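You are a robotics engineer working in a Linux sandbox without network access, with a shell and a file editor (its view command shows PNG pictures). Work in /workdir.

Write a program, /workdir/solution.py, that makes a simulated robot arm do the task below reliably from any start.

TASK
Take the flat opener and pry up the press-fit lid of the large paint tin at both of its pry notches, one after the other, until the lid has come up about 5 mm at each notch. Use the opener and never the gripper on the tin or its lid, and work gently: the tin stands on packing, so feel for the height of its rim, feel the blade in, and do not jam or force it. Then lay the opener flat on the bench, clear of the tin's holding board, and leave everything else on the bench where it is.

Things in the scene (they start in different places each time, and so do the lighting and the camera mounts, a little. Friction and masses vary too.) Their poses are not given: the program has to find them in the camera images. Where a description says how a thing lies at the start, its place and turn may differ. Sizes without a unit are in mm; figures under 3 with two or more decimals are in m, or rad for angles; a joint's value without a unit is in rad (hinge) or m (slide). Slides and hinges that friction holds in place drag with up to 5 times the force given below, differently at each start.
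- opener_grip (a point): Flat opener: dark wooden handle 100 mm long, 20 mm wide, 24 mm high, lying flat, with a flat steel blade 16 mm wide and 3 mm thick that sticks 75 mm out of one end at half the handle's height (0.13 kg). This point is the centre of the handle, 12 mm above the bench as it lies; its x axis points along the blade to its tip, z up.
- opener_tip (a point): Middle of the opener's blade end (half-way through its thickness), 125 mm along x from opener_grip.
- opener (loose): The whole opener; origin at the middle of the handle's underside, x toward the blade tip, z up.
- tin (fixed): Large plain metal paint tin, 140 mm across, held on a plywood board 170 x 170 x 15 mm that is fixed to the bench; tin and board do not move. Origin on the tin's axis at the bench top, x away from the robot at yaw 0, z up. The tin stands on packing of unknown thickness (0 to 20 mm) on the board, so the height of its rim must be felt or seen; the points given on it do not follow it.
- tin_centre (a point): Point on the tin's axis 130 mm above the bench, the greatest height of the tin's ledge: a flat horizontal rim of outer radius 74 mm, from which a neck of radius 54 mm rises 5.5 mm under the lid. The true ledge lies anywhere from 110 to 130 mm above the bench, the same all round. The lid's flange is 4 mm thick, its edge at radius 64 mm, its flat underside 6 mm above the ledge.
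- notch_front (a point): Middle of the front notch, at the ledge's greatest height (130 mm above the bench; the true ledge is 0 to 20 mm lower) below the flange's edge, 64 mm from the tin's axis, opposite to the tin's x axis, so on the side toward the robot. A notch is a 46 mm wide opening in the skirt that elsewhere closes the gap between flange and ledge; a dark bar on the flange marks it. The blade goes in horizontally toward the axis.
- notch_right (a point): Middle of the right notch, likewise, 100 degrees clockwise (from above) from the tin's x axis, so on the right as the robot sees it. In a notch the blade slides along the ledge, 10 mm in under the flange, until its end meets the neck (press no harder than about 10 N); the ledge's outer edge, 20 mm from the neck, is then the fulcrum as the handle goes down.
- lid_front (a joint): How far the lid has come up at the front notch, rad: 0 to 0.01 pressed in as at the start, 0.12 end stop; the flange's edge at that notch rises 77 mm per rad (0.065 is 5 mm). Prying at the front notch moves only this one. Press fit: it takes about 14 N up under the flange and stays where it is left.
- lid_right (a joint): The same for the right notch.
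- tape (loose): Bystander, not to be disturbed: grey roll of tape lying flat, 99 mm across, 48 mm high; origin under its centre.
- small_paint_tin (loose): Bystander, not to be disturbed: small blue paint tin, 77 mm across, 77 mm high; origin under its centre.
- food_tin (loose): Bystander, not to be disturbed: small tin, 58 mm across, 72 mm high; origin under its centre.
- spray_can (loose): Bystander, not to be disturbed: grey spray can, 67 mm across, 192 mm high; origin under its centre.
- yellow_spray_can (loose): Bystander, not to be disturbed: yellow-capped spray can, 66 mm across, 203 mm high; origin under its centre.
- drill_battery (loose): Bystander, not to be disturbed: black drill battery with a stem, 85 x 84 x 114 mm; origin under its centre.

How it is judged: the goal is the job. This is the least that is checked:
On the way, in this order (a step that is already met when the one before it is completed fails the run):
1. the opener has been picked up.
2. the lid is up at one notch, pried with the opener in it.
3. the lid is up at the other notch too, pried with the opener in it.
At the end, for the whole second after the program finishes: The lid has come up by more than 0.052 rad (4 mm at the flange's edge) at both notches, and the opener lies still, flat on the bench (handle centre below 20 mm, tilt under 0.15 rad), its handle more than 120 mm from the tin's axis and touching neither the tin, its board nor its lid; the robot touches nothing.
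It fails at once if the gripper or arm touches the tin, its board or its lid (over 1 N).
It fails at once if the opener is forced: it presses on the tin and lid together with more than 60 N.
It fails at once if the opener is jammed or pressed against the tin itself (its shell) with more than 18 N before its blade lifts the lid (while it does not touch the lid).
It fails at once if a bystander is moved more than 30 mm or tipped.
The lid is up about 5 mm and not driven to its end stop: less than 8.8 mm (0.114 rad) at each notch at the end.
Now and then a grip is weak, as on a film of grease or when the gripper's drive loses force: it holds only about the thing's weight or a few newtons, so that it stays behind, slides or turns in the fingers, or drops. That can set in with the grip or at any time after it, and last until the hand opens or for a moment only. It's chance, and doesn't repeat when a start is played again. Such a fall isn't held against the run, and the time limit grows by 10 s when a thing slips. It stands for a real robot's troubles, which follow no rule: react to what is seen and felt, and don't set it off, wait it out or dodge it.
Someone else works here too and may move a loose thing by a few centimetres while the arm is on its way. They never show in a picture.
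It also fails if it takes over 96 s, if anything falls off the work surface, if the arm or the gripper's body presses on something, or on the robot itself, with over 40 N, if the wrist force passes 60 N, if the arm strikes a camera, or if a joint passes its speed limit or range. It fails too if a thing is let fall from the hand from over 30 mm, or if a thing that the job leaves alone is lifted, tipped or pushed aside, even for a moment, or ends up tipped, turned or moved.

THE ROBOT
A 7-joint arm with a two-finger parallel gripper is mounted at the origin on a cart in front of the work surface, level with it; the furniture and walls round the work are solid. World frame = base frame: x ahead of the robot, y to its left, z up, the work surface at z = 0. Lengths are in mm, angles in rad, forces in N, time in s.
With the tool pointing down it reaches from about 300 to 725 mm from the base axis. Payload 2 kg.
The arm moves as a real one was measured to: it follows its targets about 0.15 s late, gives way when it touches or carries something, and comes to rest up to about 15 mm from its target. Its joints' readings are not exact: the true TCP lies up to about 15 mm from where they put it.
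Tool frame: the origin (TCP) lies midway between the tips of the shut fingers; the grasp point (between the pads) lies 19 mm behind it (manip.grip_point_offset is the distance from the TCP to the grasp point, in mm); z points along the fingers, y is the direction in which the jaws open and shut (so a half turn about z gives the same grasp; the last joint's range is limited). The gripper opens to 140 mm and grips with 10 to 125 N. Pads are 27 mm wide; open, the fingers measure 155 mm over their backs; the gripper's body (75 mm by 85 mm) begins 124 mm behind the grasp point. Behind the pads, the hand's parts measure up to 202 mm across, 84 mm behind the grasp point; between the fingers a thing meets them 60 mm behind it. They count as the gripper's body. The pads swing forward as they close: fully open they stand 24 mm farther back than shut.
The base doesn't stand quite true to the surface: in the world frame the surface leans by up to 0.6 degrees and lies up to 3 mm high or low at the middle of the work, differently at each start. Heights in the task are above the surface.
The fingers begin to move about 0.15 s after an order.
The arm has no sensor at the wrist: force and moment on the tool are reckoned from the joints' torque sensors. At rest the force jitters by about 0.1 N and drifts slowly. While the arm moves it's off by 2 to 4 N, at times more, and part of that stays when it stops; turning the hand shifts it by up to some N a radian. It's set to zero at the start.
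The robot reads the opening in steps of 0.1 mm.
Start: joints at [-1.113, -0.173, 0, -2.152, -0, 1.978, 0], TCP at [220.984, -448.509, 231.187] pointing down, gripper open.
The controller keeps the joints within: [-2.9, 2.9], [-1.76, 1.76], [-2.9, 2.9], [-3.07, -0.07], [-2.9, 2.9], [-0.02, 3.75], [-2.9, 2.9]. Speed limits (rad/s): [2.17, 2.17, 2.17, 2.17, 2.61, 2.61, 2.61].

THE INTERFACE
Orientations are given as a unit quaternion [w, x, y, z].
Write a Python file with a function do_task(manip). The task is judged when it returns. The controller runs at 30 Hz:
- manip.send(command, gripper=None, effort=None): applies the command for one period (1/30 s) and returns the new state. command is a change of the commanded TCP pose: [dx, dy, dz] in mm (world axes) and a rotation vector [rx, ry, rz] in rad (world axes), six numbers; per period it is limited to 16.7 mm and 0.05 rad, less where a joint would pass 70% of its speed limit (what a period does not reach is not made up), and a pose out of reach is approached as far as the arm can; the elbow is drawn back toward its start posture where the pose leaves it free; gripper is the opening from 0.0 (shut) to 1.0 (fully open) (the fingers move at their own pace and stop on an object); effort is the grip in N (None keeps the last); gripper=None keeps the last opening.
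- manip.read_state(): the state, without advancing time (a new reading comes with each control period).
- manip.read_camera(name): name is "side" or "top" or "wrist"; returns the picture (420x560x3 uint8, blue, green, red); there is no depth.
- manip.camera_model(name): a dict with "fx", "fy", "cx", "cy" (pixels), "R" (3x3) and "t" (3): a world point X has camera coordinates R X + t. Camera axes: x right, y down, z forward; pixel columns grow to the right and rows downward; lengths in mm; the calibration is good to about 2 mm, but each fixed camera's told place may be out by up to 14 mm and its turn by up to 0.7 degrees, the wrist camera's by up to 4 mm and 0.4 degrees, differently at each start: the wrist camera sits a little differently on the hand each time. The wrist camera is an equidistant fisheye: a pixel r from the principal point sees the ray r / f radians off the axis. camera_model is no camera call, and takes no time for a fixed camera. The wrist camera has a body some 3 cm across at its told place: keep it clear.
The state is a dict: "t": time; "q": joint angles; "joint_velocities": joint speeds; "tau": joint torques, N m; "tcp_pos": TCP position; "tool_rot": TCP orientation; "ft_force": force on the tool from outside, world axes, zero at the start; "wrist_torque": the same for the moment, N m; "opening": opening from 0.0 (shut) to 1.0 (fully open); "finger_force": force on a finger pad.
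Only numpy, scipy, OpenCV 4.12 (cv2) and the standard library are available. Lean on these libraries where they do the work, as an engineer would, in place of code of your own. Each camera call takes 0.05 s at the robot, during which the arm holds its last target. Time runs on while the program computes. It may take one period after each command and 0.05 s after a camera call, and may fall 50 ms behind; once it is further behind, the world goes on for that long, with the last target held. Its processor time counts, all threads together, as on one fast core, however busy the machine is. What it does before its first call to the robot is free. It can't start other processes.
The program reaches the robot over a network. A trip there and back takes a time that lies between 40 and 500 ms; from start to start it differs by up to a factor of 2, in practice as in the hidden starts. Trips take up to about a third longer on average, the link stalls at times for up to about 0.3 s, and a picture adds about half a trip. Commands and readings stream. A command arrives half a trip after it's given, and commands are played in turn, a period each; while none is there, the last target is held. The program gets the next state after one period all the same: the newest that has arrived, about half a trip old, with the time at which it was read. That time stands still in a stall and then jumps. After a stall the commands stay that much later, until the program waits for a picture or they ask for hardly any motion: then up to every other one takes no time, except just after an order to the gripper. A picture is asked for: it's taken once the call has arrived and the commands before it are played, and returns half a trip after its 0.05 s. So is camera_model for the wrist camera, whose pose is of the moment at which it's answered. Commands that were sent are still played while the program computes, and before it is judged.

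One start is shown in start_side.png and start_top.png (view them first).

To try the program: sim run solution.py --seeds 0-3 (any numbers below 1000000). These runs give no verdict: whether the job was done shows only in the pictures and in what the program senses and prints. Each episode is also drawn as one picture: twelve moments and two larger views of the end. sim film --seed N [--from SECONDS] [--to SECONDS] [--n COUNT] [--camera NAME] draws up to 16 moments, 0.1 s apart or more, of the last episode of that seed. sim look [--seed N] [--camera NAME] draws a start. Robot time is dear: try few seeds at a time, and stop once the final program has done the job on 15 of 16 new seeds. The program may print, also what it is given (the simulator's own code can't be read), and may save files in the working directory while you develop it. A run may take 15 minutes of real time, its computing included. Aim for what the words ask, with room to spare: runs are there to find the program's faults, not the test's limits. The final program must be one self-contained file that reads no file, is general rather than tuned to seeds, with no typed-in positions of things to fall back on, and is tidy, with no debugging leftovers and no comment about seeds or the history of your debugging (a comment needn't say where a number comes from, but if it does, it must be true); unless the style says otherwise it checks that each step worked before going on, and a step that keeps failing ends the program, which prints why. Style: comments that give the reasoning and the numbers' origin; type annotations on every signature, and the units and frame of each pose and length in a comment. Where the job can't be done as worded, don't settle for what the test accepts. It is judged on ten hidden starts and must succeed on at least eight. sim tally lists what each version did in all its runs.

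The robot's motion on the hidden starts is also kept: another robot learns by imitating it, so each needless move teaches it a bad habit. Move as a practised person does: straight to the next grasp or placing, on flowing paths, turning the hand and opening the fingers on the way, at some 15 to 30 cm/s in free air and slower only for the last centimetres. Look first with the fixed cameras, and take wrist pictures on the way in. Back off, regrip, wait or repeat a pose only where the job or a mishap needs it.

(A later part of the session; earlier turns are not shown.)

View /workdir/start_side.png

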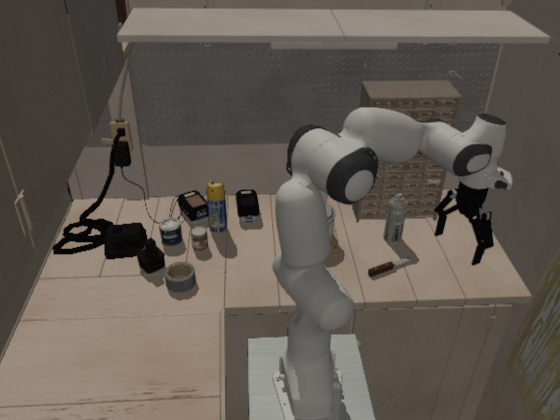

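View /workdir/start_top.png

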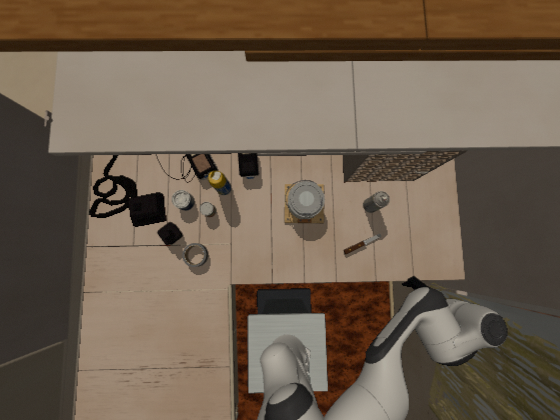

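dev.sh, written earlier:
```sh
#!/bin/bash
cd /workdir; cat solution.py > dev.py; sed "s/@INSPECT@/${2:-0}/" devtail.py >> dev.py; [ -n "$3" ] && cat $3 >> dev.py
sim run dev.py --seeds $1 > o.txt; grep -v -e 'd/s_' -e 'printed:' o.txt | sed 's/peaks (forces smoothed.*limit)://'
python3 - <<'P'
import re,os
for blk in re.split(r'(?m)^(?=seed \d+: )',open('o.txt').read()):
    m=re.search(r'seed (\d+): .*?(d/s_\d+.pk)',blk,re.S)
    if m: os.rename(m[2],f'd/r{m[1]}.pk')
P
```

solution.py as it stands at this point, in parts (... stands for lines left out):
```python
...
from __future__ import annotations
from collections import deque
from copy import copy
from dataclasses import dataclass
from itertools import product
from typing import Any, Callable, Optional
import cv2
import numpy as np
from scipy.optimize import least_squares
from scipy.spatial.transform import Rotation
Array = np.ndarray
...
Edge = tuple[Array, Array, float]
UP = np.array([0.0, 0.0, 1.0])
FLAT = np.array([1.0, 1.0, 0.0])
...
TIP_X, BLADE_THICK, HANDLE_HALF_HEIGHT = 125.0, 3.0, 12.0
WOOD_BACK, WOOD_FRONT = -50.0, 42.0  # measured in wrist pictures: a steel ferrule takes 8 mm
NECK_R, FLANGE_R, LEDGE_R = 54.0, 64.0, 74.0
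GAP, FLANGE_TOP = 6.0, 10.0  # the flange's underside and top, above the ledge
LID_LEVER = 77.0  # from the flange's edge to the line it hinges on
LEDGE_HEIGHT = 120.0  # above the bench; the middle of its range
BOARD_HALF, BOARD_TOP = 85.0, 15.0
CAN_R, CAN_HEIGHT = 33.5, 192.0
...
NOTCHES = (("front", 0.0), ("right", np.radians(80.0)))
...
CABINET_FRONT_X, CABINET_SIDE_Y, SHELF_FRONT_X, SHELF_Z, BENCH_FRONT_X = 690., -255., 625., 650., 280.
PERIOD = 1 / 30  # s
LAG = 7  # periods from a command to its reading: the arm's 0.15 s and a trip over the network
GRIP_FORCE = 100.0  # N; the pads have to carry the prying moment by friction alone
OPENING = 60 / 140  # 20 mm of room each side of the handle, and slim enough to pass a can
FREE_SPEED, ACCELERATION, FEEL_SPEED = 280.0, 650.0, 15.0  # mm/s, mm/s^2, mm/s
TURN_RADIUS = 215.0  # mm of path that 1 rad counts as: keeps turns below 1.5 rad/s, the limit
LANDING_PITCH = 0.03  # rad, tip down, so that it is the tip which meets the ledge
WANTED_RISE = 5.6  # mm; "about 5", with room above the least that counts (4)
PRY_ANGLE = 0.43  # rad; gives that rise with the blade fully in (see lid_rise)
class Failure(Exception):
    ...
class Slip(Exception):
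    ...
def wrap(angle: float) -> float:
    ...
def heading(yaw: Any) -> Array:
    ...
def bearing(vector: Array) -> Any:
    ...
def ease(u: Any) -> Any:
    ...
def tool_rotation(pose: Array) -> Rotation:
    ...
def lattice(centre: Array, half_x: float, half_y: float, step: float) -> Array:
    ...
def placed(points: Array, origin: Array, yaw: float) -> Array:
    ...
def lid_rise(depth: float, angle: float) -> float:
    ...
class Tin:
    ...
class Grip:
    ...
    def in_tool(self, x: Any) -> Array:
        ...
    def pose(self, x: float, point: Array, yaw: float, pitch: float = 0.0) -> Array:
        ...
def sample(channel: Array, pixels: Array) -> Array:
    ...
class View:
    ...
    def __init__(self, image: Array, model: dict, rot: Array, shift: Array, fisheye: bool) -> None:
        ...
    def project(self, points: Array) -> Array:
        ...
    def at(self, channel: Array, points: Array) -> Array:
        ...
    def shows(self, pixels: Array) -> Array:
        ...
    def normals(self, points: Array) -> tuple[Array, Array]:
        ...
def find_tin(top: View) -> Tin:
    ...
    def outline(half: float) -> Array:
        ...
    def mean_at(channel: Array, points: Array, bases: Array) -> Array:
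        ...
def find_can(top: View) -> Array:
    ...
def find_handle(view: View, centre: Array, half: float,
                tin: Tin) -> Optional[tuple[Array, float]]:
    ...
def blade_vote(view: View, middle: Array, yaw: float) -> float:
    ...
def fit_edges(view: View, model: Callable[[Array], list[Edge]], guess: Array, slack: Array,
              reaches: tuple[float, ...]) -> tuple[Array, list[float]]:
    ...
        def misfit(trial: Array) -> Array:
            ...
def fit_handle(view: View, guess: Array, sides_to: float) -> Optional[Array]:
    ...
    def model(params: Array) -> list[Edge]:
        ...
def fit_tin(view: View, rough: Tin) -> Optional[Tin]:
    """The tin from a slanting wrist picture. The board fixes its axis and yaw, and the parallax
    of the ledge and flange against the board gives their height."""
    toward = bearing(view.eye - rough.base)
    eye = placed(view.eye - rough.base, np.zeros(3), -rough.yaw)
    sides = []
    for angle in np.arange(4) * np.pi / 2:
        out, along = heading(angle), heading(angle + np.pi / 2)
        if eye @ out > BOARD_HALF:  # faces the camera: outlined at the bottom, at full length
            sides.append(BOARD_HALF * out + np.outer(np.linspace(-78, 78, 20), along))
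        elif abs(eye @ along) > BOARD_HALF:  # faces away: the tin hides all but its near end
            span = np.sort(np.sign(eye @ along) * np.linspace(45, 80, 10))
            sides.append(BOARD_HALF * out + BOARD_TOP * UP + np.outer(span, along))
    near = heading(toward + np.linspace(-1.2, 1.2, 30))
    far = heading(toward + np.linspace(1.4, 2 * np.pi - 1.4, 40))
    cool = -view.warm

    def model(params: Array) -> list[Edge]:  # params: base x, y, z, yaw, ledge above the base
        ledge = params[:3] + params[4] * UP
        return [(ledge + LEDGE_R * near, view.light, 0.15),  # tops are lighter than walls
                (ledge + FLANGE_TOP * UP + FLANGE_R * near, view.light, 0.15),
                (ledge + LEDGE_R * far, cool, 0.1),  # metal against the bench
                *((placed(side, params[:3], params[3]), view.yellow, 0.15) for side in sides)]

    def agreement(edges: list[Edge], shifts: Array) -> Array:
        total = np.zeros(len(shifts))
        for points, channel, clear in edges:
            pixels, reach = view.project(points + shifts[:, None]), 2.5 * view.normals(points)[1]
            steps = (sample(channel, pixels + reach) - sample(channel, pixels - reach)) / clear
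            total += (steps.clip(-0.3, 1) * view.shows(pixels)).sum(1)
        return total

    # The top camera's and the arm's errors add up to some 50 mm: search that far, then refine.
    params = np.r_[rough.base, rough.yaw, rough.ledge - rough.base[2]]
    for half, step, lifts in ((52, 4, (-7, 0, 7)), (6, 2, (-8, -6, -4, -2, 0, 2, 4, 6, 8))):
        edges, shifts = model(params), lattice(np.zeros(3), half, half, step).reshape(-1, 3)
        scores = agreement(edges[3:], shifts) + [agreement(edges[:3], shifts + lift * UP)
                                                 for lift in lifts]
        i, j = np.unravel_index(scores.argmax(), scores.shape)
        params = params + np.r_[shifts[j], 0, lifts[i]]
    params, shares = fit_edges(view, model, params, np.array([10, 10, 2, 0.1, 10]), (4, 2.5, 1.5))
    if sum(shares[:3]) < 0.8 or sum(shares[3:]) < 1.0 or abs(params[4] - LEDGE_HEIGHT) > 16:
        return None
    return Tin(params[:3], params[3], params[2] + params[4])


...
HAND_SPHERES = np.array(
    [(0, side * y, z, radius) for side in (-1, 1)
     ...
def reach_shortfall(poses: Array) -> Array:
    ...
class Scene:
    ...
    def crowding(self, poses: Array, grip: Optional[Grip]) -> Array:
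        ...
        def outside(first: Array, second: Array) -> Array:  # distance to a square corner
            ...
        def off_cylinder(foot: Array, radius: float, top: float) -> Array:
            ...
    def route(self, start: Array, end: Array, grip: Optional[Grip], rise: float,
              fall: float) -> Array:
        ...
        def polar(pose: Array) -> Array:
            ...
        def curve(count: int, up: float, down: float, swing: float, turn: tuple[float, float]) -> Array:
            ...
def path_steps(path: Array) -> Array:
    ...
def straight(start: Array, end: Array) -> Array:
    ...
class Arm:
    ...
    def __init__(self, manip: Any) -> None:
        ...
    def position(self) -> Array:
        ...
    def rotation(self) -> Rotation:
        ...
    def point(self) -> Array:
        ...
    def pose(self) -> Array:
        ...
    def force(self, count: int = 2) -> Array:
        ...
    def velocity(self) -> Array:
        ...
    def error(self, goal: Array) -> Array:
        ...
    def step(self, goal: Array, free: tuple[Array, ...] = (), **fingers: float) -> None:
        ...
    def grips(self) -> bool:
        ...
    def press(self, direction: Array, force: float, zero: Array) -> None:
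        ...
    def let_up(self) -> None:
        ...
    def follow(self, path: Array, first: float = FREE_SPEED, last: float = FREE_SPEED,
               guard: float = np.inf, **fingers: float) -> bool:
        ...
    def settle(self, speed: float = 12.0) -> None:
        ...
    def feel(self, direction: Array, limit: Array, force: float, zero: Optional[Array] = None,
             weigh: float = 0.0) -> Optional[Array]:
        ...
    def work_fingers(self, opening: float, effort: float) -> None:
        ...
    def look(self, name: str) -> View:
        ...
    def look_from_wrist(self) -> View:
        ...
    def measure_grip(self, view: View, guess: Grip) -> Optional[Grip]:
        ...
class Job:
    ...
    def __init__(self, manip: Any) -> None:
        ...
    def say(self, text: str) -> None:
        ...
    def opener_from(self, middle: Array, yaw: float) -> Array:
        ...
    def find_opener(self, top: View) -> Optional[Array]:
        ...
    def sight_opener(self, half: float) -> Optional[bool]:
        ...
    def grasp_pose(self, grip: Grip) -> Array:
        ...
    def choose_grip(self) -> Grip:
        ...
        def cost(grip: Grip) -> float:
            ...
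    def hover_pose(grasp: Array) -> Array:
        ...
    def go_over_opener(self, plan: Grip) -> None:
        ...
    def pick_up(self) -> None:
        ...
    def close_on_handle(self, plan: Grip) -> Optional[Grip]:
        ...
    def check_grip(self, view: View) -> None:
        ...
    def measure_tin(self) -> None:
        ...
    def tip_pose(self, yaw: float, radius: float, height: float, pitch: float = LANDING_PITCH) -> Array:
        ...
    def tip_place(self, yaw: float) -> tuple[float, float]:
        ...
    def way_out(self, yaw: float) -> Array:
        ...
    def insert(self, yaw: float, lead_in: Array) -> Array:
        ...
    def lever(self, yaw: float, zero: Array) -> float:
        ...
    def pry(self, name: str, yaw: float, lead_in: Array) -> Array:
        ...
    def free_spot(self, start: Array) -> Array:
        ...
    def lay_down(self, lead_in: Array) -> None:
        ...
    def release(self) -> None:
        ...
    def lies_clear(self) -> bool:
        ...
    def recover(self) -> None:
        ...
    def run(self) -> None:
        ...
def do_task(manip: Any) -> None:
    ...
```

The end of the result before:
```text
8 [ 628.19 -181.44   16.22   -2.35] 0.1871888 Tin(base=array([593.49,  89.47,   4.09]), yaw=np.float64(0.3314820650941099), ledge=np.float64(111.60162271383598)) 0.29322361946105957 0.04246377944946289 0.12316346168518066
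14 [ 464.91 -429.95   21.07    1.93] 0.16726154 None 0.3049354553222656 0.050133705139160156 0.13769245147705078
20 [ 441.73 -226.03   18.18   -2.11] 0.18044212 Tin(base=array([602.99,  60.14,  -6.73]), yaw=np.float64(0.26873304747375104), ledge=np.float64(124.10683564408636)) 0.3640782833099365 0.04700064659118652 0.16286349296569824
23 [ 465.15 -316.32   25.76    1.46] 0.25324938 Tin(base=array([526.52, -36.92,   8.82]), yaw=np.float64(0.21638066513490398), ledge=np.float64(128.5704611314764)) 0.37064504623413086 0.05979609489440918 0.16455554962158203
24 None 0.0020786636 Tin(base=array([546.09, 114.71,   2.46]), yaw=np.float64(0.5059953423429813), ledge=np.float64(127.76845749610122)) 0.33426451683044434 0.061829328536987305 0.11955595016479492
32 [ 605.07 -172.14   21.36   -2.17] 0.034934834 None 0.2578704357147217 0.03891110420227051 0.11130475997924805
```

```bash
cd /workdir; cat > t5.py <<'E'
import solution as S;from solution import *;import pickle,time,sys
np.set_printoptions(precision=2,suppress=True)
def V(p): return View(p[1],p[2],p[2]['R'],p[2]['t'],p[0]=='wrist')
fe=S.fit_edges;last={}
def spy(v,m,g,*a):
    r=fe(v,m,g,*a);last.update(e=m(r[0]),r=r,g=g);return r
S.fit_edges=spy;o=[]
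for s,b in ((8,4.2),(14,9),(20,6.2),(23,13.7),(24,5),(32,9.4)):
    L,P=pickle.load(open(f'd/g{s}.pk','rb'));tin=find_tin(V(P[0]));w=V(P[3])
    T=fit_tin(w,Tin(tin.base+b*UP,tin.yaw,b+120));print(s,last['g'],last['r'][0],np.array(last['r'][1]))
    im=cv2.resize(P[3][1][150:370,310:530],None,fx=3,fy=3,interpolation=cv2.INTER_CUBIC)
    for pt in w.project(np.vstack([e[0] for e in last['e']])): cv2.circle(im,tuple((((pt-[310,150])*3+1)*16).astype(int)),20,(0,0,255),-1,cv2.LINE_AA,4)
    o.append(im)
cv2.imwrite('m.png',np.vstack([np.hstack(o[:3]),np.hstack(o[3:])]))
E
python3 t5.py
```

View /workdir/m.png

```text
8 [595.    86.     4.2    0.32 111.  ] [593.49  89.39   4.29   0.33 107.36] [0.7  0.6  0.88 0.   0.   1.   0.  ]
14 [583.   -88.     9.     0.22 112.  ] [580.88 -87.16   5.84   0.21 112.5 ] [0.5  0.33 0.7  0.   0.   0.9  0.  ]
20 [603.    56.     6.2    0.27 124.  ] [602.96  60.09  -6.48   0.27 130.64] [0.37 0.27 0.57 0.   1.   0.5  0.1 ]
23 [528.   -33.    13.7    0.19 111.  ] [526.48 -36.81   8.97   0.22 119.5 ] [0.73 0.7  0.9  0.   0.   1.   0.  ]
24 [548.   113.     5.     0.43 124.  ] [546.09 114.71   2.46   0.51 125.3 ] [0.57 0.53 0.4  0.   1.   0.3  0.  ]
32 [555.   37.    9.4   0.3 133. ] [556.77  35.68  10.02   0.31 136.02] [0.13 0.2  0.2  0.   0.9  0.9  0.  ]
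```

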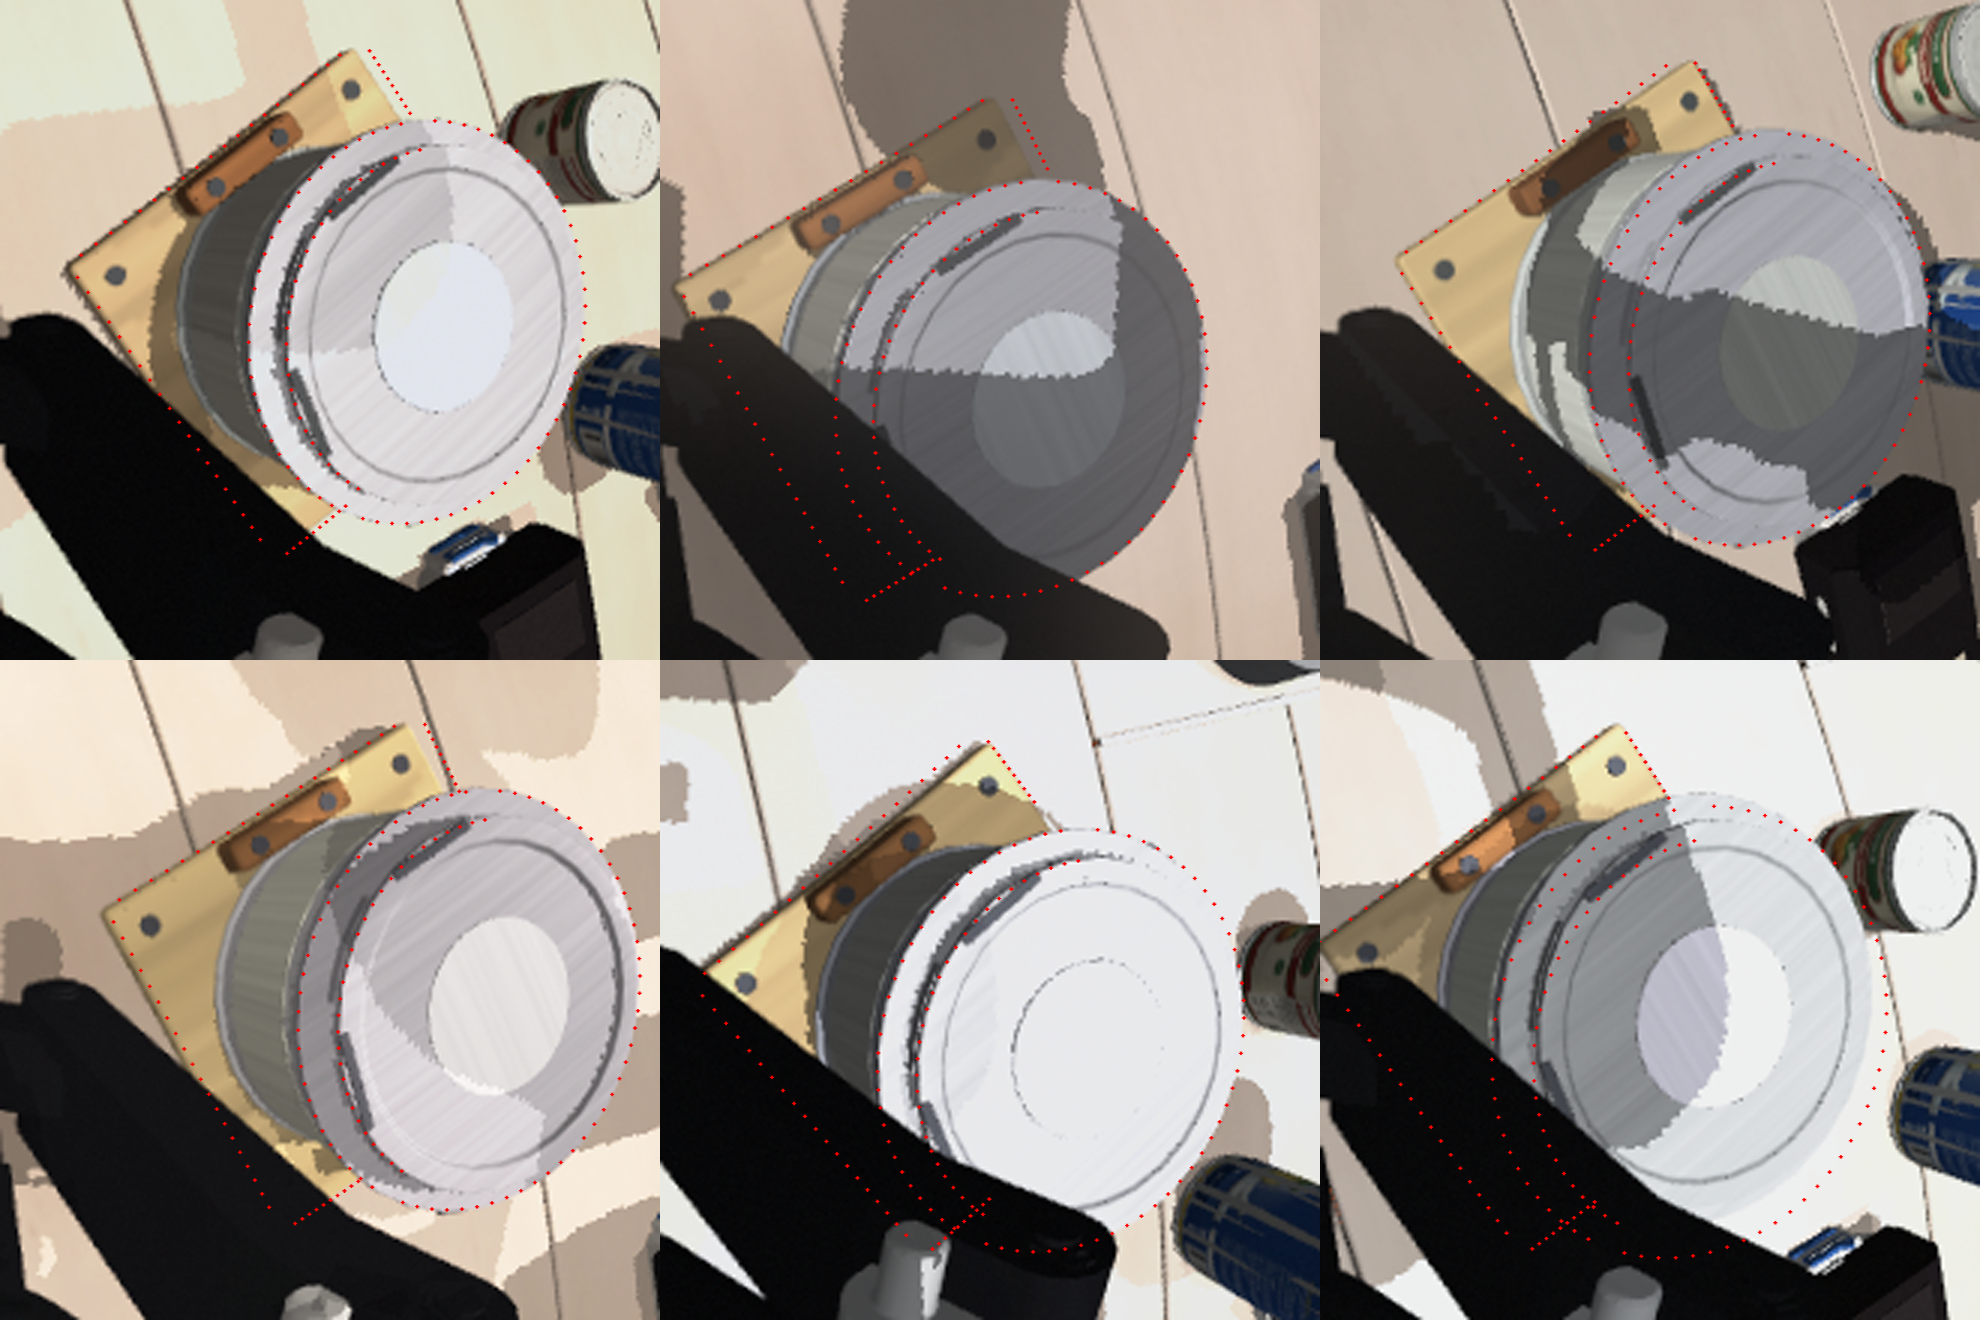

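```bash
cd /workdir; cat > t6.py <<'E'
from solution import *;import pickle
np.set_printoptions(precision=2,suppress=True)
def V(p): return View(p[1],p[2],p[2]['R'],p[2]['t'],p[0]=='wrist')
def ray(v,px):
    u=(np.array(px)-v.centre)/v.focal;r=np.hypot(*u);return v.rot.T@np.r_[u/r*np.sin(r),np.cos(r)]
def onz(v,px,z): r=ray(v,px);return v.eye+r*(z-v.eye[2])/r[2]
L,P=pickle.load(open('d/e1.pk','rb'));w=V(P[3]);f=lambda x,y:((x-2)/5+370,(y-2)/5+130)
for z in (21,11):
    X=np.array([onz(w,f(*p),z) for p in [(476,121),(149,578),(529,942),(461,45),(57,582),(522,1014)]]);print(X,np.linalg.norm(np.diff(X,axis=0),axis=1),(X[0]+X[2])/2,(X[3]+X[5])/2)
for z in (116,126,136):
    X=np.array([onz(w,f(*p),z) for p in [(780,127),(682,152),(560,322),(511,540),(560,775),(650,895),(770,934),(880,895),(880,163)]])
    r=least_squares(lambda p:np.hypot(X[:,0]-p[0],X[:,1]-p[1])-p[2],[660,-90,74]);print(z,r.x,r.fun)
o=[]
for s in (8,23):
    L,P=pickle.load(open(f'd/g{s}.pk','rb'));o.append(cv2.resize(P[3][1][160:310,325:465],None,fx=7,fy=7,interpolation=cv2.INTER_CUBIC))
cv2.imwrite('m.png',np.hstack(o))
E
python3 t6.py
```

View /workdir/m.png

```text
[[ 597.39  -26.96   21.  ]
 [ 589.52 -164.58   21.  ]
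 [ 729.59 -173.22   21.  ]
 [ 584.35  -13.58   21.  ]
 [ 572.88 -177.76   21.  ]
 [ 740.96 -187.79   21.  ]] [137.84 140.34 215.82 164.58 168.38] [ 663.49 -100.09   21.  ] [ 662.65 -100.69   21.  ]
[[ 600.97  -21.     11.  ]
 [ 592.87 -162.71   11.  ]
 [ 737.1  -171.61   11.  ]
 [ 587.55   -7.23   11.  ]
 [ 575.74 -176.29   11.  ]
 [ 748.81 -186.61   11.  ]] [141.93 144.5  222.23 169.47 173.38] [669.04 -96.31  11.  ] [668.18 -96.92  11.  ]
116 [670.83 -92.32  76.01] [ 0.46  0.98 -0.8   0.57 -0.47 -0.25  0.12  0.37 -0.98]
126 [662.79 -97.91  72.87] [ 0.44  0.94 -0.76  0.54 -0.45 -0.24  0.12  0.35 -0.94]
136 [ 654.76 -103.5    69.73] [ 0.42  0.9  -0.73  0.52 -0.44 -0.23  0.11  0.34 -0.9 ]
```

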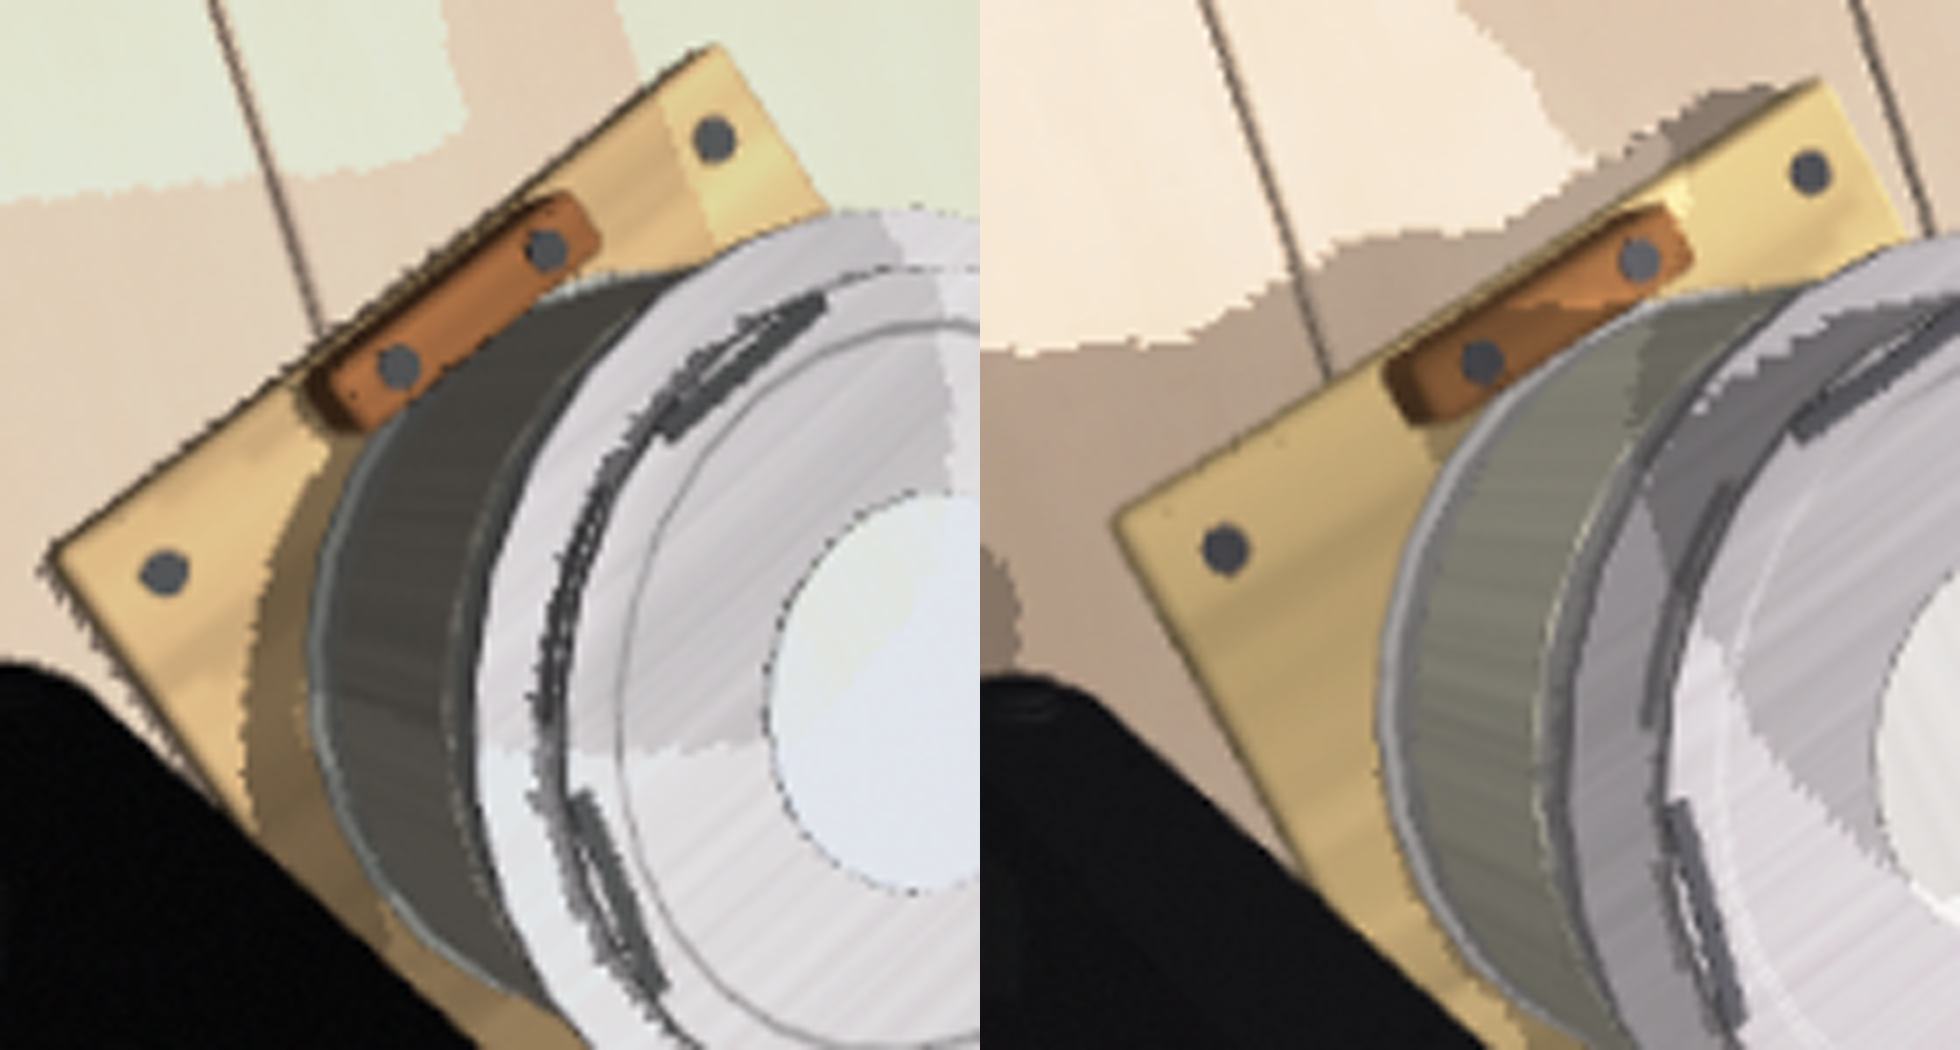

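```bash
cd /workdir; cat > t7.py <<'E'
from solution import *;import pickle
np.set_printoptions(precision=2,suppress=True)
def V(p): return View(p[1],p[2],p[2]['R'],p[2]['t'],p[0]=='wrist')
for s,b,g in ((8,4.2,[593.5,89.5,.34,111.6]),(14,9,[581,-87,.22,118]),(20,6.2,[603,60,.27,124]),(23,13.7,[526.5,-37,.22,128.5]),(24,5,[546,115,.49,127.5]),(32,9.4,[554.6,45.1,.33,125.6])):
    L,P=pickle.load(open(f'd/g{s}.pk','rb'));w=V(P[3]);tw=bearing(w.eye-[g[0],g[1],0])
    near = heading(tw + np.linspace(-1.2, 1.2, 30));far = heading(tw + np.linspace(1.4, 2 * np.pi - 1.4, 40))
    def ring(p): return [(p+74*near,w.light,.15),(p+10*UP+64*near,w.light,.15),(p+74*far,-w.warm,.1)]
    r,sh=fit_edges(w,ring,np.array([g[0],g[1],g[3]]),np.array([10,10,10.]),(3,2,1.5))
    ls=[np.linspace([-85,78,0],[-85,-78,0],20),np.linspace([-78,-85,0],[78,-85,0],20),np.linspace([-45,85,0],[-80,85,0],10)]
    def brd(p): return [(placed(l,np.r_[r[:2],p[i]],p[3]),w.yellow,.15) for i,l in enumerate(ls)]
    q,sh2=fit_edges(w,brd,np.array([b,b,b+4,g[2]]),np.array([30,30,30,.1]),(5,3,1.5))
    def brd(p): return [(placed(l,p[:3],p[3]),w.yellow,.15) for i,l in enumerate(ls)]
    q2,sh3=fit_edges(w,brd,np.array([*r[:2],b,g[2]]),np.array([30,30,30,.1]),(5,3,1.5))
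    print(s,b,'ring',r,np.array(sh),'board z front,right,left',q,np.array(sh2),'free',q2,np.array(sh3))
E
python3 t7.py
```

```text
8 4.2 ring [593.44  89.63 111.33] [0.7  0.7  0.85] board z front,right,left [  3.82 -20.15   6.4    0.33] [1.   0.05 1.  ] free [593.07  90.3    4.84   0.33] [1. 0. 1.]
14 9 ring [580.95 -86.99 118.12] [0.57 0.43 0.65] board z front,right,left [4.46 9.   3.73 0.22] [0.9 0.  1. ] free [580.9  -88.99   8.09   0.21] [0.9 0.  1. ]
20 6.2 ring [601.72  58.88 126.21] [0.57 0.27 0.68] board z front,right,left [ 12.64 -19.97   6.49   0.24] [1.   0.15 1.  ] free [602.46  55.05  13.83   0.24] [1.  0.1 1. ]
23 13.7 ring [526.55 -36.67 128.24] [0.7  0.6  0.88] board z front,right,left [  8.19 -20.1    8.98   0.22] [1.   0.25 1.  ] free [526.3  -42.02  18.42   0.21] [1.  0.2 0.9]
24 5 ring [546.11 114.69 127.71] [0.57 0.63 0.38] board z front,right,left [15.91  5.    9.09  0.45] [0.9 0.  1. ] free [547.   116.81   5.82   0.45] [0.9 0.  1. ]
32 9.4 ring [554.22  44.47 127.39] [0.5  0.53 0.3 ] board z front,right,left [8.89 9.4  4.3  0.31] [0.9 0.  1. ] free [554.77  42.77   8.58   0.31] [0.9 0.  1. ]
```

```bash
cd /workdir; cat >> t6.py <<'E'
from scipy.optimize import brentq
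f=lambda x,y:(((x%980)-3)/7+325,(y-3)/7+160)
for s,ring,pts in ((8,[593.44,89.63],[(714,139),(164,574),(716,41),(55,551),(546,248),(398,368)]),(23,[526.55,-36.67],[(1810,172),(1226,551),(1821,78),(1113,521),(1638,260),(1483,363)])):
    L,P=pickle.load(open(f'd/g{s}.pk','rb'));w=V(P[3]);print(s,w.eye)
    for z in (0,10,20,30):
        X=np.array([onz(w,f(*p),z) for p in pts]);d=X[0]-X[1];y=bearing(d)-np.pi/2
        print(z,y.round(3),placed(X-[*ring,0],np.zeros(3),-y)[:,:2].ravel(),np.linalg.norm(d).round(1),np.linalg.norm(X[2]-X[3]).round(1))
E
python3 t6.py | tail -10
```

```text
 -77.   -17.8 ] 135.0 160.7
23 [ 419.07 -207.19  426.92]
0 0.22 [-66.68  76.37 -66.68 -70.04 -81.6   89.35 -82.98 -86.05 -71.31  32.36
 -70.96  -7.06] 146.4 175.4
10 0.22 [-68.44  71.24 -68.44 -71.75 -83.02  83.91 -84.36 -87.39 -72.97  28.26
 -72.63 -10.25] 143.0 171.3
20 0.22 [-70.21  66.1  -70.21 -73.46 -84.43  78.47 -85.75 -88.72 -74.63  24.15
 -74.3  -13.43] 139.6 167.2
30 0.22 [-71.98  60.97 -71.98 -75.16 -85.85  73.03 -87.13 -90.05 -76.29  20.05
 -75.96 -16.61] 136.1 163.1
```

```bash
cd /workdir; python3 - <<'E'
s=open('solution.py').read()
s=s.replace("sides.append(BOARD_HALF * out + BOARD_TOP * UP + np.outer(span, along))","sides.append(BOARD_HALF * out + np.outer(span, along))")
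s=s.replace("sides.append(BOARD_HALF * out + np.outer(np.linspace(-78, 78, 20), along))","sides.append(BOARD_HALF * out - 5 * UP + np.outer(np.linspace(-78, 78, 20), along))")
s=s.replace("np.array([10, 10, 2, 0.1, 10])","np.array([10, 10, 8, 0.1, 10])")
s=s.replace("abs(params[4] - LEDGE_HEIGHT) > 16","abs(params[4] - LEDGE_HEIGHT) > 22")
s=s.replace("return Tin(params[:3], params[3], params[2] + params[4])","return Tin(np.r_[params[:2], rough.base[2]], params[3], params[2] + params[4])")
open('solution.py','w').write(s)
E
python3 t5.py; ./dev.sh 0,8,14 1
```

```text
8 [595.    92.     4.2    0.32 107.  ] [593.65  89.65   6.74   0.33 104.47] [0.67 0.63 0.88 0.   1.   1.   0.  ]
14 [583.   -88.     9.     0.22 111.  ] [581.21 -87.11   4.95   0.22 113.07] [0.47 0.33 0.68 0.   1.   0.9  0.  ]
20 [603.    62.     6.2    0.27 118.  ] [603.21  60.34   4.77   0.24 119.02] [0.23 0.23 0.57 0.   1.   1.   0.  ]
23 [528.   -39.    13.7    0.19 116.  ] [526.9  -36.83   9.8    0.22 118.41] [0.6 0.6 0.9 0.  0.9 1.  0. ]
24 [548.   117.     5.     0.43 118.  ] [546.25 114.84  13.14   0.48 114.33] [0.57 0.57 0.38 0.   1.   0.4  0.  ]
32 [555.   45.    9.4   0.3 121. ] [554.88  44.05   6.22   0.31 121.18] [0.47 0.43 0.35 0.   1.   0.9  0.  ]
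seed 0: ran (33.97 s, 0.37 s of it while the program computed)
   {'wrist_N': 9.1, 'joint_speed': 0.53}
            grip [-0.75  0.43 -4.81]
      4.2 s  opener grasped, hand leaning 0.36 rad
      6.1 s  tin at [664.9 -97.9   3.6], yaw -0.07, ledge seen at 120.4
            grip [-0.03  0.08 -0.25]
     11.4 s  ledge felt +2.3 mm from where seen; neck after 17.9 mm, -4.4 mm off
            grip [-0.07  0.08 -0.31]
     13.5 s  front notch: lid up 5.3 mm
     18.4 s  the blade passed outside the ledge
            grip [-0.02 -0.01 -0.49]
     22.6 s  ledge felt +1.7 mm from where seen; neck after 16.1 mm, -6.8 mm off
            grip [-0.07  0.17 -0.82]
     24.6 s  right notch: lid up 5.3 mm
     29.1 s  the opener lies on the bench: done
seed 8: ran (47.77 s, 0.39 s of it while the program computed)
   {'wrist_N': 9.92, 'joint_speed': 0.45}; upsets: ['opener was moved 16 mm at 2.9 s']
            grip [-1.52 -1.59 -3.31]
      5.6 s  opener grasped, hand leaning 0.21 rad
      8.7 s  tin at [593.4  91.3   5.3], yaw 0.37, ledge seen at 113.0
            grip [-0.13 -0.02 -0.5 ]
     13.6 s  ledge felt +2.0 mm from where seen; neck after 18.5 mm, -4.0 mm off
            grip [-0.27  0.01  0.22]
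     15.7 s  front notch: lid up 5.3 mm
     20.3 s  the blade passed outside the ledge
            grip [-0.1   0.05 -0.49]
     25.2 s  ledge felt +0.9 mm from where seen; neck after 13.0 mm, -5.6 mm off
            grip [0.08 0.11 0.27]
     28.8 s  right notch: lid up 4.5 mm
     32.4 s  the blade passed outside the ledge
            grip [-0.1   0.   -0.48]
     36.8 s  ledge felt -0.1 mm from where seen; neck after 14.1 mm, -5.4 mm off
            grip [-0.16  0.04 -0.49]
     38.9 s  right notch: lid up 5.3 mm
     43.3 s  the opener lies on the bench: done
seed 14: ran (19.72 s, 0.45 s of it while the program computed)
   {'wrist_N': 10.58, 'joint_speed': 0.53}
            grip [ 1.26 -0.02 -7.18]
      5.8 s  opener grasped, hand leaning 0.20 rad
      8.8 s  tin at [580.6 -86.3  11.5], yaw 0.22, ledge seen at 117.7
            grip [-0.36 -0.    0.9 ]
     11.6 s  the blade landed on the lid
            grip [-0.18 -0.03 -0.08]
     14.3 s  the blade passed outside the ledge
            grip [-0.35  0.02  0.86]
     17.3 s  the blade passed outside the ledge
            grip [-0.36  0.04  0.83]
     18.2 s  the blade landed on the lid
            grip [-0.36 -0.01  0.8 ]
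    Stopped: the blade does not go into the notch
seed 0 drawn, picture: /workdir/pics/film_23_0.png
seed 8 drawn, picture: /workdir/pics/film_23_8.png
seed 14 drawn, picture: /workdir/pics/film_23_14.png
3 run
```

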